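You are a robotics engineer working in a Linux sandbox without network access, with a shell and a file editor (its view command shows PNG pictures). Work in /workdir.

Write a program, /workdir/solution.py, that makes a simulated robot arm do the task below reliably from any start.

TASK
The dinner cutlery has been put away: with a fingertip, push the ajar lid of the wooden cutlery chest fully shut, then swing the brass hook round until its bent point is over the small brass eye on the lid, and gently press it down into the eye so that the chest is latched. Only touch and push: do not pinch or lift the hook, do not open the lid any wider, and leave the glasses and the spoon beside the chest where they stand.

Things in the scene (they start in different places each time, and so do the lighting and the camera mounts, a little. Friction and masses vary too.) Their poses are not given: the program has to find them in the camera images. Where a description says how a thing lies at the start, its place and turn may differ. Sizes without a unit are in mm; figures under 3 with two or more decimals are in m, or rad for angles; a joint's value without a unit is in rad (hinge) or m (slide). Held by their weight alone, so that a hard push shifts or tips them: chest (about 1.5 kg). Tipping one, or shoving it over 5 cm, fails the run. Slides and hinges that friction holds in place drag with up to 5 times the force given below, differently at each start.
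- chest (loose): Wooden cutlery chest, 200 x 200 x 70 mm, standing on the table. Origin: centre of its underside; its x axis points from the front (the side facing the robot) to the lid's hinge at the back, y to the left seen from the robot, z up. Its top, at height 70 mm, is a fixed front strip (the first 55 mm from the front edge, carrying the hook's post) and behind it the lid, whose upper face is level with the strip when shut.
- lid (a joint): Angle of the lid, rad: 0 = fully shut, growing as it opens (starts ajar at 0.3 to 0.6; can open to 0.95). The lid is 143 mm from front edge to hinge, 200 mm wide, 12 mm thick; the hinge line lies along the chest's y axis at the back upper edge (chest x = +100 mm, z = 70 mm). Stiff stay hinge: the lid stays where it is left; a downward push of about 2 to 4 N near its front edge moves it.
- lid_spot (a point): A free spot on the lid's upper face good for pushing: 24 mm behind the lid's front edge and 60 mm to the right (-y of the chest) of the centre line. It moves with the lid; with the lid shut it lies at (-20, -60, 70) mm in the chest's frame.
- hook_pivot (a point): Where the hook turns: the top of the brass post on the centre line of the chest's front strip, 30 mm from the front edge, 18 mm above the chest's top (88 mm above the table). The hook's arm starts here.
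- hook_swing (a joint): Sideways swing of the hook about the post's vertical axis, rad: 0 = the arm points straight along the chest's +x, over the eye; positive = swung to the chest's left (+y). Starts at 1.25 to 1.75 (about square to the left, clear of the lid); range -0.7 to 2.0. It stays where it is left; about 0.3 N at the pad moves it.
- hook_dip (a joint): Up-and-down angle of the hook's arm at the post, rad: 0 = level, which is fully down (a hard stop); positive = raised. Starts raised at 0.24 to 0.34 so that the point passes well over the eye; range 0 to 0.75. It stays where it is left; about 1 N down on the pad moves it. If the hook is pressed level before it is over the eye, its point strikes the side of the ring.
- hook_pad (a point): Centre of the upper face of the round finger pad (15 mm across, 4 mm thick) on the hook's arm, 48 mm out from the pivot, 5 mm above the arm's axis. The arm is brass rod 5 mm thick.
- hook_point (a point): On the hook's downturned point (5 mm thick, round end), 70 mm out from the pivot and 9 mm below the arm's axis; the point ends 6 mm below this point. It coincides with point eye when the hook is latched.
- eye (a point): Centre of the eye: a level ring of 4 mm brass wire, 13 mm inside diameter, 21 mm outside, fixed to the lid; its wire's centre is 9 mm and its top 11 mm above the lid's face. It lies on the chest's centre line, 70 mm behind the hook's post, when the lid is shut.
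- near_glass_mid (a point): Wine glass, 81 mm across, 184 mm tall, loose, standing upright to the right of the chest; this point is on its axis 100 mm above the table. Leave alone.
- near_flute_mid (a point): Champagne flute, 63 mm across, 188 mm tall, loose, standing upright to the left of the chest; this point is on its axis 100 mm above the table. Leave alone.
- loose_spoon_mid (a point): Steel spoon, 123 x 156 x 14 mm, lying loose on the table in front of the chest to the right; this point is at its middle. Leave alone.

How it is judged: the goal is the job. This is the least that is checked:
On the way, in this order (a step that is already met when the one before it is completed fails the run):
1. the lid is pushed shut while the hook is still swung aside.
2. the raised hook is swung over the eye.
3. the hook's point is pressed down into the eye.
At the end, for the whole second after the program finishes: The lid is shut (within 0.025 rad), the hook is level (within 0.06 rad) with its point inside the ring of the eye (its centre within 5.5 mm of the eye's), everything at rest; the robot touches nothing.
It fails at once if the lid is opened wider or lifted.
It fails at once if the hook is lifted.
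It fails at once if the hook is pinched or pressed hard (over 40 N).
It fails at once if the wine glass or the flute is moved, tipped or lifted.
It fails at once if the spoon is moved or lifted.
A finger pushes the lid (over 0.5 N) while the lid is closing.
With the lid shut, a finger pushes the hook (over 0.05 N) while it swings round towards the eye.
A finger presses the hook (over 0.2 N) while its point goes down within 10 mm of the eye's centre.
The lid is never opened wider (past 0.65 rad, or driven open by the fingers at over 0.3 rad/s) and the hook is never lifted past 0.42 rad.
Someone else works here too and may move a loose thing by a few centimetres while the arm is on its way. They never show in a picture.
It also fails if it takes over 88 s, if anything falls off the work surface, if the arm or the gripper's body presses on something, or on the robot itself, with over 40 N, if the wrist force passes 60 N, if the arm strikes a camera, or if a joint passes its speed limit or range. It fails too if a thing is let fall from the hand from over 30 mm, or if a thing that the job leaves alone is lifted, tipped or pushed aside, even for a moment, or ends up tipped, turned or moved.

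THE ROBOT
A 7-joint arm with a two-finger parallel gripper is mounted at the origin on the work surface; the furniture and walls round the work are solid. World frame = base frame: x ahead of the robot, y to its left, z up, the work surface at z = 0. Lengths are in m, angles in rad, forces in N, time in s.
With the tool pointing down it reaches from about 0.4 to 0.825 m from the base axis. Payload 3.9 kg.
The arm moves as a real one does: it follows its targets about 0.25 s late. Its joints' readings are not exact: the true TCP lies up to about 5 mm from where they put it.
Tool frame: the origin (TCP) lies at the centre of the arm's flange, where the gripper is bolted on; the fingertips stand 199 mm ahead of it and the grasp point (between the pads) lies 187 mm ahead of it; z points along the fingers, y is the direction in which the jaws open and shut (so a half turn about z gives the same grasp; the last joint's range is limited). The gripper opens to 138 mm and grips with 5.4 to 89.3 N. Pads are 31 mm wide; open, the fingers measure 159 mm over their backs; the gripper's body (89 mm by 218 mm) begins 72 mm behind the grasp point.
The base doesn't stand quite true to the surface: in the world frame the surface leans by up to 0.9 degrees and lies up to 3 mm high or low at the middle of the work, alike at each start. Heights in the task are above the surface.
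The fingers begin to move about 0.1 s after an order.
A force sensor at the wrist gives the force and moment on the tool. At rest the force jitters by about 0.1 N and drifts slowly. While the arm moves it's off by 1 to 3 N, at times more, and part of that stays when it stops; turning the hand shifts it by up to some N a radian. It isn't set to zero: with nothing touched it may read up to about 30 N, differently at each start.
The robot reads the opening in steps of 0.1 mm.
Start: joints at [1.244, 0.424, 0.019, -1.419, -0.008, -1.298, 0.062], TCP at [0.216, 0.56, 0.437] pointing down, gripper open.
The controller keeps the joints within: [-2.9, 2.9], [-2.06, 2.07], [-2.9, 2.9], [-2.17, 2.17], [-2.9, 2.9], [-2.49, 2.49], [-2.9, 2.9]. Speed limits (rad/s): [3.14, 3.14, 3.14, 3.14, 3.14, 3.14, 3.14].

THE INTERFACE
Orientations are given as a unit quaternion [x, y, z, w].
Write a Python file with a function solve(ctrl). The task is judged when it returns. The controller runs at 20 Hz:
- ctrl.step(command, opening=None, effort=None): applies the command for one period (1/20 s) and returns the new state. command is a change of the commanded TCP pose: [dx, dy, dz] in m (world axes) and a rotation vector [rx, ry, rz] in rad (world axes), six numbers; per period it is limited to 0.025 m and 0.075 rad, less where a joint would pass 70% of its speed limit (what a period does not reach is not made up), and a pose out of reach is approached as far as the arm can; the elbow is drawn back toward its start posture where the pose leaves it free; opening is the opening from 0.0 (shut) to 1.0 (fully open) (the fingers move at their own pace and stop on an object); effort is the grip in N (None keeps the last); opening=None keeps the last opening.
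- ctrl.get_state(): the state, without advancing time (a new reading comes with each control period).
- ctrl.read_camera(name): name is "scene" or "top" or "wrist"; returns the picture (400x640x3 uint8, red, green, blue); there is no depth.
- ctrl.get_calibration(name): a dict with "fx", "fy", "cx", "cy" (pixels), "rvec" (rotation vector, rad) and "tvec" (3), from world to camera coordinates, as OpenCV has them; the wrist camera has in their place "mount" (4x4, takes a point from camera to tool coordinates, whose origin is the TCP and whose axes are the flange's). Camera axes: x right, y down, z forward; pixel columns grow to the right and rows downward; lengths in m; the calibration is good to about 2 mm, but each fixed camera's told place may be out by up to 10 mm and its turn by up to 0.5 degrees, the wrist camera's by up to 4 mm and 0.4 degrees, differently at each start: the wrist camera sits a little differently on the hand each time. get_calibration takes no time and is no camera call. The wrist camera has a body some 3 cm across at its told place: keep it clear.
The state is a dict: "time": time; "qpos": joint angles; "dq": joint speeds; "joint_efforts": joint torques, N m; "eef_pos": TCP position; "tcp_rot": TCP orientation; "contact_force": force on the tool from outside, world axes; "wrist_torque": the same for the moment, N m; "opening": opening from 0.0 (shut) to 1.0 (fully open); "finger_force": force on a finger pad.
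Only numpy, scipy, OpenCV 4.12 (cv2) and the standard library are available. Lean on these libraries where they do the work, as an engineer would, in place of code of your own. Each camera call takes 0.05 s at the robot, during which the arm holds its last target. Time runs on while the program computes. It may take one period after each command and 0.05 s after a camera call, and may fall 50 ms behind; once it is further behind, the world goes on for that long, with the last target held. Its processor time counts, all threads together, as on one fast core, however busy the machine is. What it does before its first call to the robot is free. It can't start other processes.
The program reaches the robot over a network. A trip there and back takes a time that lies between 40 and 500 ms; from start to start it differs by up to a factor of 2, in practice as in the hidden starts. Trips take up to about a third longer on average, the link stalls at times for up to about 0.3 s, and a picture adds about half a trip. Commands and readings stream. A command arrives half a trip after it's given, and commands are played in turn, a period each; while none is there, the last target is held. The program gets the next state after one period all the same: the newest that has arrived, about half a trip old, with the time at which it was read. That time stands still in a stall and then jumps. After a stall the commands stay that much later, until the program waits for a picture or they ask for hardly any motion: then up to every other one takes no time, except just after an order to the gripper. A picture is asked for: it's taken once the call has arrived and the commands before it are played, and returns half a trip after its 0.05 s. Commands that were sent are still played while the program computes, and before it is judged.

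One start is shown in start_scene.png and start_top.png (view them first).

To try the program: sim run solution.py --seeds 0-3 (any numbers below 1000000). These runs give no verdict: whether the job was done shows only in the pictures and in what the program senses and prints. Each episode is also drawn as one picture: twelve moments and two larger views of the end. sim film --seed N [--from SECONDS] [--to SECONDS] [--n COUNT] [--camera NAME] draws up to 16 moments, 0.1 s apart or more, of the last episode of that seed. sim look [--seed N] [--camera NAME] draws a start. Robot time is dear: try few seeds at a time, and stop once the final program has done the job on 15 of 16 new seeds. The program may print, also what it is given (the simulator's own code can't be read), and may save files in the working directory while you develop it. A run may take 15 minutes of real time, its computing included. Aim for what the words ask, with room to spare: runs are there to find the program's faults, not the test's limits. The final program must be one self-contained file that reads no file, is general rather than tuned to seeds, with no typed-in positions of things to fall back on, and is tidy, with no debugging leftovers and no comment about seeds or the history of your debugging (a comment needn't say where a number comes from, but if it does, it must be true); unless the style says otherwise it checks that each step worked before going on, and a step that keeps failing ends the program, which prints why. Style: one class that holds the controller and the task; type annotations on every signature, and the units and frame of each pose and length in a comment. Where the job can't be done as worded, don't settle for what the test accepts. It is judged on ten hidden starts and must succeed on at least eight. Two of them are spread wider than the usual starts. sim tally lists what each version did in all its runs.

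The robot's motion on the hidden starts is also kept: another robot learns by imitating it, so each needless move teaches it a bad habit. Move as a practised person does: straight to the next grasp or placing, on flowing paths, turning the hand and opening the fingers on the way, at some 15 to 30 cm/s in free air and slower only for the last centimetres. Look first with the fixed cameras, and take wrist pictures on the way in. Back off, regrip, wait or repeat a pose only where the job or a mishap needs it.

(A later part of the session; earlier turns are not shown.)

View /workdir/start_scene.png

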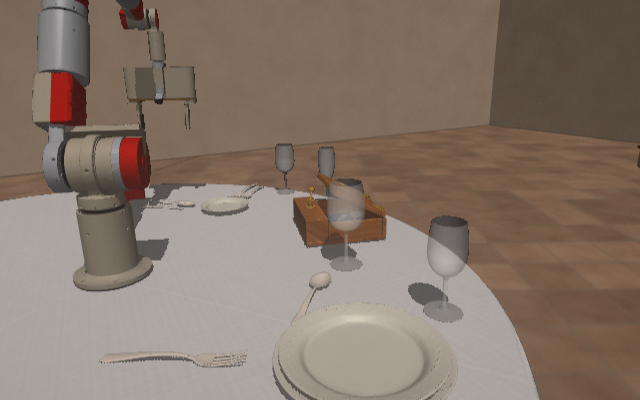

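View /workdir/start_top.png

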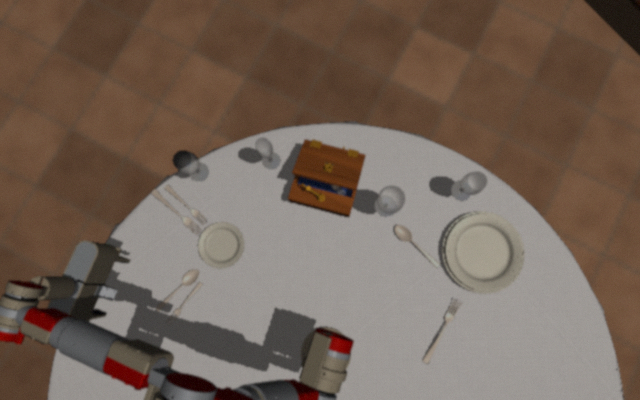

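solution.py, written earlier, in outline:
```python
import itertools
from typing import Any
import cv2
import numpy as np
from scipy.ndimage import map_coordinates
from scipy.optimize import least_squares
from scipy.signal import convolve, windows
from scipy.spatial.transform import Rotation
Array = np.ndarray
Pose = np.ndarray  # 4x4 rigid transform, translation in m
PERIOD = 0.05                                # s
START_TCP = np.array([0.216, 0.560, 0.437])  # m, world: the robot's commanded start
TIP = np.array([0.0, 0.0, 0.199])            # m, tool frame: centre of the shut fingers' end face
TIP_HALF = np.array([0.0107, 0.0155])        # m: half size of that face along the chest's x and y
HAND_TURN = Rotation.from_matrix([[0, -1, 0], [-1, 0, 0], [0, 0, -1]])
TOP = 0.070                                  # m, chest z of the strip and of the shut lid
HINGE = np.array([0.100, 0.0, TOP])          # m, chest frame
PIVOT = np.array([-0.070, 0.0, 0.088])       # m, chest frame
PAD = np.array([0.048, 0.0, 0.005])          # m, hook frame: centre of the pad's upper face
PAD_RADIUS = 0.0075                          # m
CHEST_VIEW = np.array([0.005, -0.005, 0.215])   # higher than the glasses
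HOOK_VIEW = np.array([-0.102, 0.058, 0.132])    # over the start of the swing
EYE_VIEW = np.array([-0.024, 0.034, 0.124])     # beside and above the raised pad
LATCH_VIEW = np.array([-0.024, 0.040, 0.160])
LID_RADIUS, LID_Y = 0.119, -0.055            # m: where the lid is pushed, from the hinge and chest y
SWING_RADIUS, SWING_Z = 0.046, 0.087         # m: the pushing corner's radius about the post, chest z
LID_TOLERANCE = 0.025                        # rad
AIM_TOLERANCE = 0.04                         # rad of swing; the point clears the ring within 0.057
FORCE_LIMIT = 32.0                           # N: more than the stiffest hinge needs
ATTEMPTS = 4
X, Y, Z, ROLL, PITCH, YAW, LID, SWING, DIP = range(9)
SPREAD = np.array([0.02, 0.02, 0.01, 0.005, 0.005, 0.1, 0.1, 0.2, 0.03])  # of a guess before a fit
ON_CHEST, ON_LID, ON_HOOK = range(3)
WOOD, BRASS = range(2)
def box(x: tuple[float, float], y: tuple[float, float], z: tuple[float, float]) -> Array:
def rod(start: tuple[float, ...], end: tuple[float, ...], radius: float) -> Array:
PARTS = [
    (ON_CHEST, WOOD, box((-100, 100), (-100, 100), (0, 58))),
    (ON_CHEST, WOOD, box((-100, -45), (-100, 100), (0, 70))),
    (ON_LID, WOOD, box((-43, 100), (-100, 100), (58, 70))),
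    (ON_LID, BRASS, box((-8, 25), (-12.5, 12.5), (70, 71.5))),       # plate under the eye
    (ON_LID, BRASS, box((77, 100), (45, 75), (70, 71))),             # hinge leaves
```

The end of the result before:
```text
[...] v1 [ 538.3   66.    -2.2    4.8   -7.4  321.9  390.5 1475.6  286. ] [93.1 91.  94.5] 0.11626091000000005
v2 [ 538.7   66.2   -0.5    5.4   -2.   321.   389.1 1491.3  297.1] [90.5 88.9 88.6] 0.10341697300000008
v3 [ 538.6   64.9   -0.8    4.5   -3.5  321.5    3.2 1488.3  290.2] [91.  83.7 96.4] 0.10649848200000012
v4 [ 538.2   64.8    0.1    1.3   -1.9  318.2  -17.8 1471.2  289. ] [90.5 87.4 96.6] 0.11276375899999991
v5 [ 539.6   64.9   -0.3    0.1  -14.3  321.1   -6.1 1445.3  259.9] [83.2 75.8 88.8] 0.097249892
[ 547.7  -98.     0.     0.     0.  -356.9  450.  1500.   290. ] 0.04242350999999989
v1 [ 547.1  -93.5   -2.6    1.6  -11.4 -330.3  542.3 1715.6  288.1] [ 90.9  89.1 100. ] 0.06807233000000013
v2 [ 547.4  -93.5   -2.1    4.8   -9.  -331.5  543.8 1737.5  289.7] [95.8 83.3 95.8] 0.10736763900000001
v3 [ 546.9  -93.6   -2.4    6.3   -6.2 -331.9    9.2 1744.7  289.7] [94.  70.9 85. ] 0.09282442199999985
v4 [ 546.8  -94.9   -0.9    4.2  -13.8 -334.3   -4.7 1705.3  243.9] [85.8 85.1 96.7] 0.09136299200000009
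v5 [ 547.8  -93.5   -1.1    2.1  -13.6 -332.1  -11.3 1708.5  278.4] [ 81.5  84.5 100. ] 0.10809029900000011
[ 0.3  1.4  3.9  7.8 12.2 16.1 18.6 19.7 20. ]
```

```bash
cd /workdir; cat solution.py devtail.py > dev.py; sim run dev.py --seeds 0-1
```

```text
seed 0: ran (17.36 s, 0.07 s of it while the program computed)
  peaks (forces smoothed over 0.04 s; joint_speed as a share of its limit): {'wrist_N': 27.89, 'joint_speed': 0.19}
  printed:
    mount [3.  0.8 2.7] 1.0
    top [ 547.7  -98.  -356.9]
    t=4.4 [ 547.7  -93.7   -1.6    2.7  -16.3 -330.6  544.4 1709.2  296.9] [93. 90. 98.] cpu 0.08
      push height 2.3
    t=8.9 [ 546.8  -93.5   -1.5    3.2  -15.6 -333.9   -9.  1703.6  276.9] [86. 87. 97.] cpu 0.07
    t=12.6 [ 547.7  -94.2   -1.6    4.8  -22.1 -331.2    5.6   39.3  267.2] [86. 85. 96.] cpu 0.08
      push height 1.8
    t=16.0 [ 547.6  -94.5   -1.3    3.1  -18.9 -334.6   -1.6   32.8   26.6] [87. 82. 96.] cpu 0.12
    The chest is shut and latched.
    d/r_4476975746.pkl
seed 1: ran (16.29 s, 0.26 s of it while the program computed)
  peaks (forces smoothed over 0.04 s; joint_speed as a share of its limit): {'wrist_N': 28.76, 'joint_speed': 0.2}
  printed:
    mount [2.4 4.5 2. ] 1.0
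    top [528.   73.6 311.7]
    t=3.8 [ 539.5   65.4   -2.6    2.4   -9.8  322.1  395.8 1470.4  297.1] [90. 89. 92.] cpu 0.07
      push height 3.4
    t=8.2 [ 538.5   64.7   -0.9    4.1   -9.1  317.2   -7.9 1463.   297.9] [85. 88. 95.] cpu 0.11
    t=11.7 [539.6  64.4  -1.6  11.8 -22.5 318.4  26.2  33.  263.1] [83. 74. 88.] cpu 0.08
      push height 2.6
    t=14.9 [539.1  64.9  -1.1   8.2 -15.2 318.7   0.7  40.9  39.8] [ 89.  86. 100.] cpu 0.11
    The chest is shut and latched.
    d/r_4475614038.pkl
seed 0 drawn, picture: /workdir/pics/film_6_0.png
seed 1 drawn, picture: /workdir/pics/film_6_1.png
2 run
```

```bash
cd /workdir; cat > show.py <<'E'
from solution import *
import pickle,sys
np.set_printoptions(precision=1,suppress=True,linewidth=170)
rows=[]
for f in sys.argv[2:]:
    r=pickle.load(open(f,'rb'));row=[]
    for pic,lens,M,tool,g,c,q,n in r['fits'][-4:]:
        hid=silhouette([project(lens,transform(np.linalg.inv(M),h)) for h in HAND],pic.shape[:2]);view=np.linalg.inv(tool@M)
        o=cv2.resize((255*(pic[:,:,::-1]/255.)**.7).astype(np.uint8),None,fx=3,fy=3,interpolation=cv2.INTER_CUBIC)
        for p in outline(lens,view,c,hid)[3]: cv2.circle(o,tuple(np.round(p*3+1).astype(int)),1,(0,255,0),-1)
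        u,v=(project(lens,transform(view@body_poses(c)[0],np.array([-.035,.015,.08])))*3).astype(int)
        row.append(cv2.getRectSubPix(o,(660,420),(int(u),int(v))))
    rows.append(np.hstack(row[-3:]))
    if int(sys.argv[1]):
        F0=r['log'][r['fits'][0][-1]][2]['contact_force']
        for i,(tip,q,s,c) in enumerate(r['log']):
            if i>=r['fits'][0][-1]-8 and i%int(sys.argv[1])==0:
                I=np.linalg.inv(body_poses(c)[0])
                print(i,'%.2f'%s['time'],transform(I,tip)*1e3,transform(I,s['eef_pos']+Rotation.from_quat(s['tcp_rot']).apply(TIP))*1e3,I[:3,:3]@(s['contact_force']-F0))
cv2.imwrite('d/a.png',np.vstack(rows))
E
python3 show.py 2 d/r_4475614038.pkl;python3 show.py 0 d/r_4476975746.pkl d/r_4475614038.pkl
```

View /workdir/d/a.png

View /workdir/pics/film_6_1.png

```text
54 3.19 [  5.  -5. 215.] [ -0.2  13.8 219.7] [ 0.2 -1.3 -0.7]
56 3.28 [  5.  -5. 215.] [  0.9   2.4 218.8] [ 0.  -1.6  0.3]
58 3.39 [  5.  -5. 215.] [  2.9  -2.  217.3] [-0.4 -0.9  0.6]
60 3.46 [  5.  -5. 215.] [  3.7  -3.  216.5] [-0.4 -0.4  1. ]
62 3.90 [ -1.    4.6 215.7] [  1.    5.8 217.1] [-0.8 -0.1  0.4]
64 4.01 [ -0.1  -2.9 207. ] [  1.3   5.7 218.2] [-0.7 -0.   0.3]
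66 4.11 [  1.2 -14.3 193.8] [  1.5   5.5 218.6] [ 0.1 -0.1  0.7]
68 4.20 [  2.6 -26.  180.2] [  0.9   5.3 216.7] [-0.7 -0.7  0.8]
70 4.31 [  4.  -37.7 166.6] [  1.8   4.4 213.2] [-0.  -0.5  1. ]
72 4.41 [  5.3 -48.4 152.9] [  1.4  -4.4 205.3] [-1.1 -0.4  2.3]
74 4.50 [  5.8 -54.1 138.8] [  1.9 -15.4 194.1] [-0.2  0.   1.7]
76 4.61 [  4.9 -55.  126.9] [  3.3 -28.5 179.3] [ 0.3 -1.   1.7]
78 4.70 [  2.4 -55.  119.1] [  4.5 -39.4 166.4] [ 0.1 -1.9 -0.2]
80 4.80 [ -0.3 -55.  112.6] [  5.9 -50.3 152.3] [ 0.3 -0.6  1.5]
82 4.91 [ -2.6 -55.  106. ] [  3.6 -58.4 138.4] [-1.8 -3.6  0.1]
84 5.01 [ -4.5 -55.   99.3] [  3.5 -56.2 128. ] [-0.6 -0.6  0.8]
86 5.08 [ -6.  -55.   92.5] [  2.6 -54.8 121.6] [-0.7  0.3  0.5]
88 5.19 [ -7.2 -55.   85.6] [  0.9 -54.2 115.4] [-0.1 -0.4 10.9]
90 5.31 [ -7.8 -55.   79.6] [ -1.8 -54.1 107.5] [-0.7 -0.4  9.1]
92 5.41 [ -8.1 -55.   75.5] [ -3.7 -54.1 100.7] [-1.  -0.9  8.4]
94 5.50 [ -8.2 -55.   72.7] [ -5.1 -54.1  94.4] [-0.7 -1.1  8.8]
96 5.60 [ -8.3 -55.   71.2] [ -6.1 -54.1  88. ] [-0.5  0.   8.1]
98 5.70 [ -8.3 -55.   71. ] [ -6.7 -54.1  82.7] [-0.7 -0.8  8. ]
100 5.81 [ -8.3 -55.   70.7] [ -7.  -54.1  78.3] [-0.6 -0.9  8. ]
102 5.91 [ -8.3 -55.   70.2] [ -7.  -54.1  75.7] [-0.6  0.   7.9]
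104 6.01 [ -8.3 -55.   69.7] [ -7.1 -54.2  74.3] [-1.  -0.3  9. ]
106 6.11 [ -8.3 -55.   69.2] [ -7.1 -54.2  73.5] [-0.8 -0.1 11.5]
108 6.17 [ -8.4 -54.9  69.3] [ -7.1 -54.2  73.4] [-0.9 -0.  14.8]
110 6.30 [ -8.8 -53.9  74.7] [ -7.1 -54.2  73.2] [-2.4  0.5 21.5]
112 6.41 [-10.  -51.6  87.3] [ -7.  -54.2  73. ] [-3.6  1.  27.7]
114 6.51 [-11.3 -48.9 102. ] [ -7.  -54.3  73. ] [-3.9  0.9 29.2]
116 6.59 [-13.8 -45.1 115.5] [ -7.1 -54.2  73.3] [-1.4 -0.8 15. ]
118 6.70 [-21.2 -35.9 123.1] [ -9.1 -53.8  75.6] [-1.  -1.5 -0.9]
120 6.81 [-33.4 -21.7 125.4] [-13.9 -51.8  86.7] [ 0.1 -0.2 -0.6]
122 6.90 [-46.4  -6.5 126.6] [-17.6 -48.3  98.1] [-0.8 -1.  -0.3]
124 7.00 [-59.4   8.6 127.9] [-17.8 -42.8 111.8] [-1.3 -1.2  0.4]
126 7.09 [-72.5  23.7 129.1] [-20.3 -34.  121.3] [ 0.8 -0.6  1.9]
128 7.21 [-85.5  38.8 130.4] [-35.3 -17.7 125.4] [-1.4 -0.3 -0. ]
130 7.31 [-96.7  51.9 131.5] [-47.3  -3.2 128. ] [-1.3 -1.3  0.9]
132 7.38 [-101.6   57.5  132. ] [-55.6   6.7 129.3] [-1.3 -0.8  1. ]
134 7.51 [-102.   58.  132.] [-72.5  26.7 131.5] [-1.  -1.5  1.4]
136 7.60 [-102.   58.  132.] [-83.4  40.1 132.8] [-0.9 -0.4  0.2]
138 7.71 [-102.   58.  132.] [-94.3  54.9 133.2] [-1.2  3.8  0.5]
140 7.79 [-102.   58.  132.] [-97.7  56.  133.1] [-1.1 -0.8  1.6]
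142 8.27 [-100.4   58.2  128.3] [-100.9   57.8  130.4] [-0.3 -0.5  0.8]
144 8.37 [-98.8  58.6 119.1] [-100.9   57.8  130.4] [-0.4 -0.6  1. ]
146 8.48 [-98.1  58.7 104.8] [-100.8   57.9  130.4] [-0.3 -0.6  0.9]
148 8.57 [-96.8  59.2  92.3] [-100.   58.  130.] [-0.5 -0.4  0.9]
150 8.68 [-91.7  60.5  87.3] [-97.8  57.8 124.5] [-0.2 -0.5  0.7]
152 8.75 [-84.   61.7  87. ] [-97.3  57.8 117.6] [ 0.1 -0.7  1.1]
154 8.88 [-76.1  61.6  87. ] [-96.5  58.5 102.3] [-1.2 -1.1 -0. ]
156 8.98 [-68.3  60.1  87. ] [-93.6  59.2  94.5] [-0.6 -0.7  0.6]
158 9.07 [-60.8  57.3  87. ] [-91.3  59.9  89.3] [-0.5 -0.6  0.5]
160 9.18 [-54.   53.3  87. ] [-86.6  60.7  86.6] [-1.5  0.1  1. ]
162 9.28 [-47.9  48.2  87. ] [-75.9  60.2  86.8] [-0.4  0.2  0.8]
164 9.38 [-42.8  42.1  87. ] [-69.4  58.7  86.8] [-2.1 -0.5  0.7]
166 9.48 [-38.9  35.5  87. ] [-60.8  55.5  86.9] [-0.6  0.1  0.1]
168 9.56 [-36.7  30.3  87. ] [-55.5  52.5  87. ] [-0.2  0.6  0.9]
170 9.68 [-35.7  27.   87. ] [-48.3  46.7  87.1] [-0.1 -0.2  0.2]
172 9.78 [-35.1  24.4  87. ] [-43.4  40.8  87.1] [-1.2 -0.3  1.2]
174 9.88 [-34.7  23.2  87. ] [-39.7  34.9  87.1] [-0.8 -0.5  0.5]
176 9.97 [-34.7  23.   87. ] [-37.8  30.8  87.1] [-1.1 -0.3  0.1]
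178 10.07 [-34.7  23.   87. ] [-36.3  27.3  87.1] [-0.2 -0.6  0.8]
180 10.18 [-34.7  23.   87. ] [-35.4  24.7  87.1] [-0.3 -0.2  1.2]
182 10.28 [-34.7  23.   87. ] [-35.   23.4  87.2] [-0.6 -0.9  0.6]
184 10.38 [-34.7  23.7  87. ] [-34.8  23.   87.2] [-0.5 -0.3  0.6]
186 10.48 [-34.7  26.9  87. ] [-34.6  22.8  87.2] [-0.4 -0.3  0.9]
188 10.56 [-34.7  31.5  87.7] [-34.5  22.8  87.1] [-0.6 -0.3  0.7]
190 10.66 [-34.7  34.4  94. ] [-34.3  22.9  87.1] [-0.4 -0.6  0.7]
192 10.78 [-34.6  35.  107.1] [-33.8  23.8  87. ] [-0.1 -0.2  0.6]
194 10.88 [-31.9  34.7 119.1] [-33.5  25.1  86.9] [-0.1 -0.7  0.5]
196 10.98 [-26.4  34.2 123.7] [-33.7  26.9  88.9] [ 0.9 -0.8  0.6]
198 11.07 [-24.1  34.  124. ] [-37.2  29.6  95.4] [-1.8  0.   0.6]
200 11.18 [-24.  34. 124.] [-34.2  33.1 108.3] [-0.7 -0.1  1.7]
202 11.28 [-24.  34. 124.] [-28.6  35.6 116.5] [-0.2 -0.1  1.4]
204 11.37 [-24.  34. 124.] [-24.5  37.5 120.1] [ 0.8 -0.4  1.8]
206 11.80 [-23.   34.7 124.9] [-22.9  34.9 124.9] [-0.5 -0.5  0.4]
208 11.89 [-23.2  30.3 124.8] [-22.8  34.6 125.1] [-0.5 -0.6  0.5]
210 11.98 [-23.5  20.  124.5] [-22.8  34.5 125.2] [-0.5 -0.9  0.4]
212 12.10 [-23.9   9.6 123.6] [-22.8  33.9 125.2] [-0.2 -0.6  0.2]
214 12.20 [-24.   5. 121.] [-22.7  30.6 125.6] [-0.4  0.4  1. ]
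216 12.28 [-24.    4.6 117.2] [-22.5  24.9 126.2] [-0.4 -0.4  0.5]
218 12.40 [-24.    4.6 113.2] [-22.5  16.1 127. ] [-0.4 -1.1  1.9]
220 12.48 [-24.    4.6 109.2] [-23.5  10.5 125.5] [-1.1  0.1  1.1]
222 12.57 [-24.    4.6 105.2] [-23.8   4.7 122.9] [-0.5 -0.2  1.3]
224 12.69 [-24.    4.6 101.5] [-22.   -0.2 119.2] [-1.3 -1.5  1.3]
226 12.80 [-24.    4.6  99. ] [-19.6   2.1 115.2] [ 0.1 -0.8  1.3]
228 12.90 [-24.    4.6  97.4] [-19.9   4.1 110.5] [ 2.4 -0.9  2.4]
230 12.99 [-24.    4.6  95.9] [-19.2   5.6 106.9] [ 3.8 -1.9  2.8]
232 13.09 [-24.    4.6  94.6] [-22.    7.  102.7] [0.9 1.4 1.3]
234 13.19 [-24.    4.6  94.1] [-23.2   5.7  99.9] [ 0.7 -0.4  2.2]
236 13.29 [-24.    4.6  94. ] [-23.8   5.3  97.7] [0.9 0.2 1.7]
238 13.39 [-24.    4.6  93.8] [-23.8   4.8  96.2] [0.7 0.  1.6]
240 13.50 [-24.    4.6  93.3] [-23.7   4.4  95.6] [-0.2  0.1  6.1]
242 13.60 [-24.    4.6  94.9] [-23.7   4.3  95.4] [-0.4 -0.1  7.7]
244 13.69 [-24.    4.6 102.6] [-23.7   4.3  95.3] [-0.2 -0.   8.6]
246 13.79 [-24.    6.1 114.5] [-23.7   4.3  95.2] [-0.2  0.1  9.1]
248 13.89 [-24.   13.  127.5] [-23.7   4.3  95.2] [-0.1 -0.2  9. ]
250 14.00 [-24.   24.2 141.2] [-24.    4.5  95.9] [ 5.7 -1.1  2.6]
252 14.09 [-24.   34.4 153.4] [-34.5   6.4 100.1] [-5.2  0.8  1.3]
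254 14.20 [-24.   39.4 159.3] [-28.8   4.7 114.2] [ 0.5 -1.   2. ]
256 14.30 [-24.  40. 160.] [-27.   11.1 129.2] [-0.9 -2.   0.9]
258 14.39 [-24.  40. 160.] [-24.4  25.5 140.9] [-0.8 -0.7  1.9]
260 14.49 [-24.  40. 160.] [-22.5  38.3 150.7] [0.2 2.5 0.8]
262 14.59 [-24.  40. 160.] [-23.5  38.8 155.8] [-0.3 -0.4  0.6]
```

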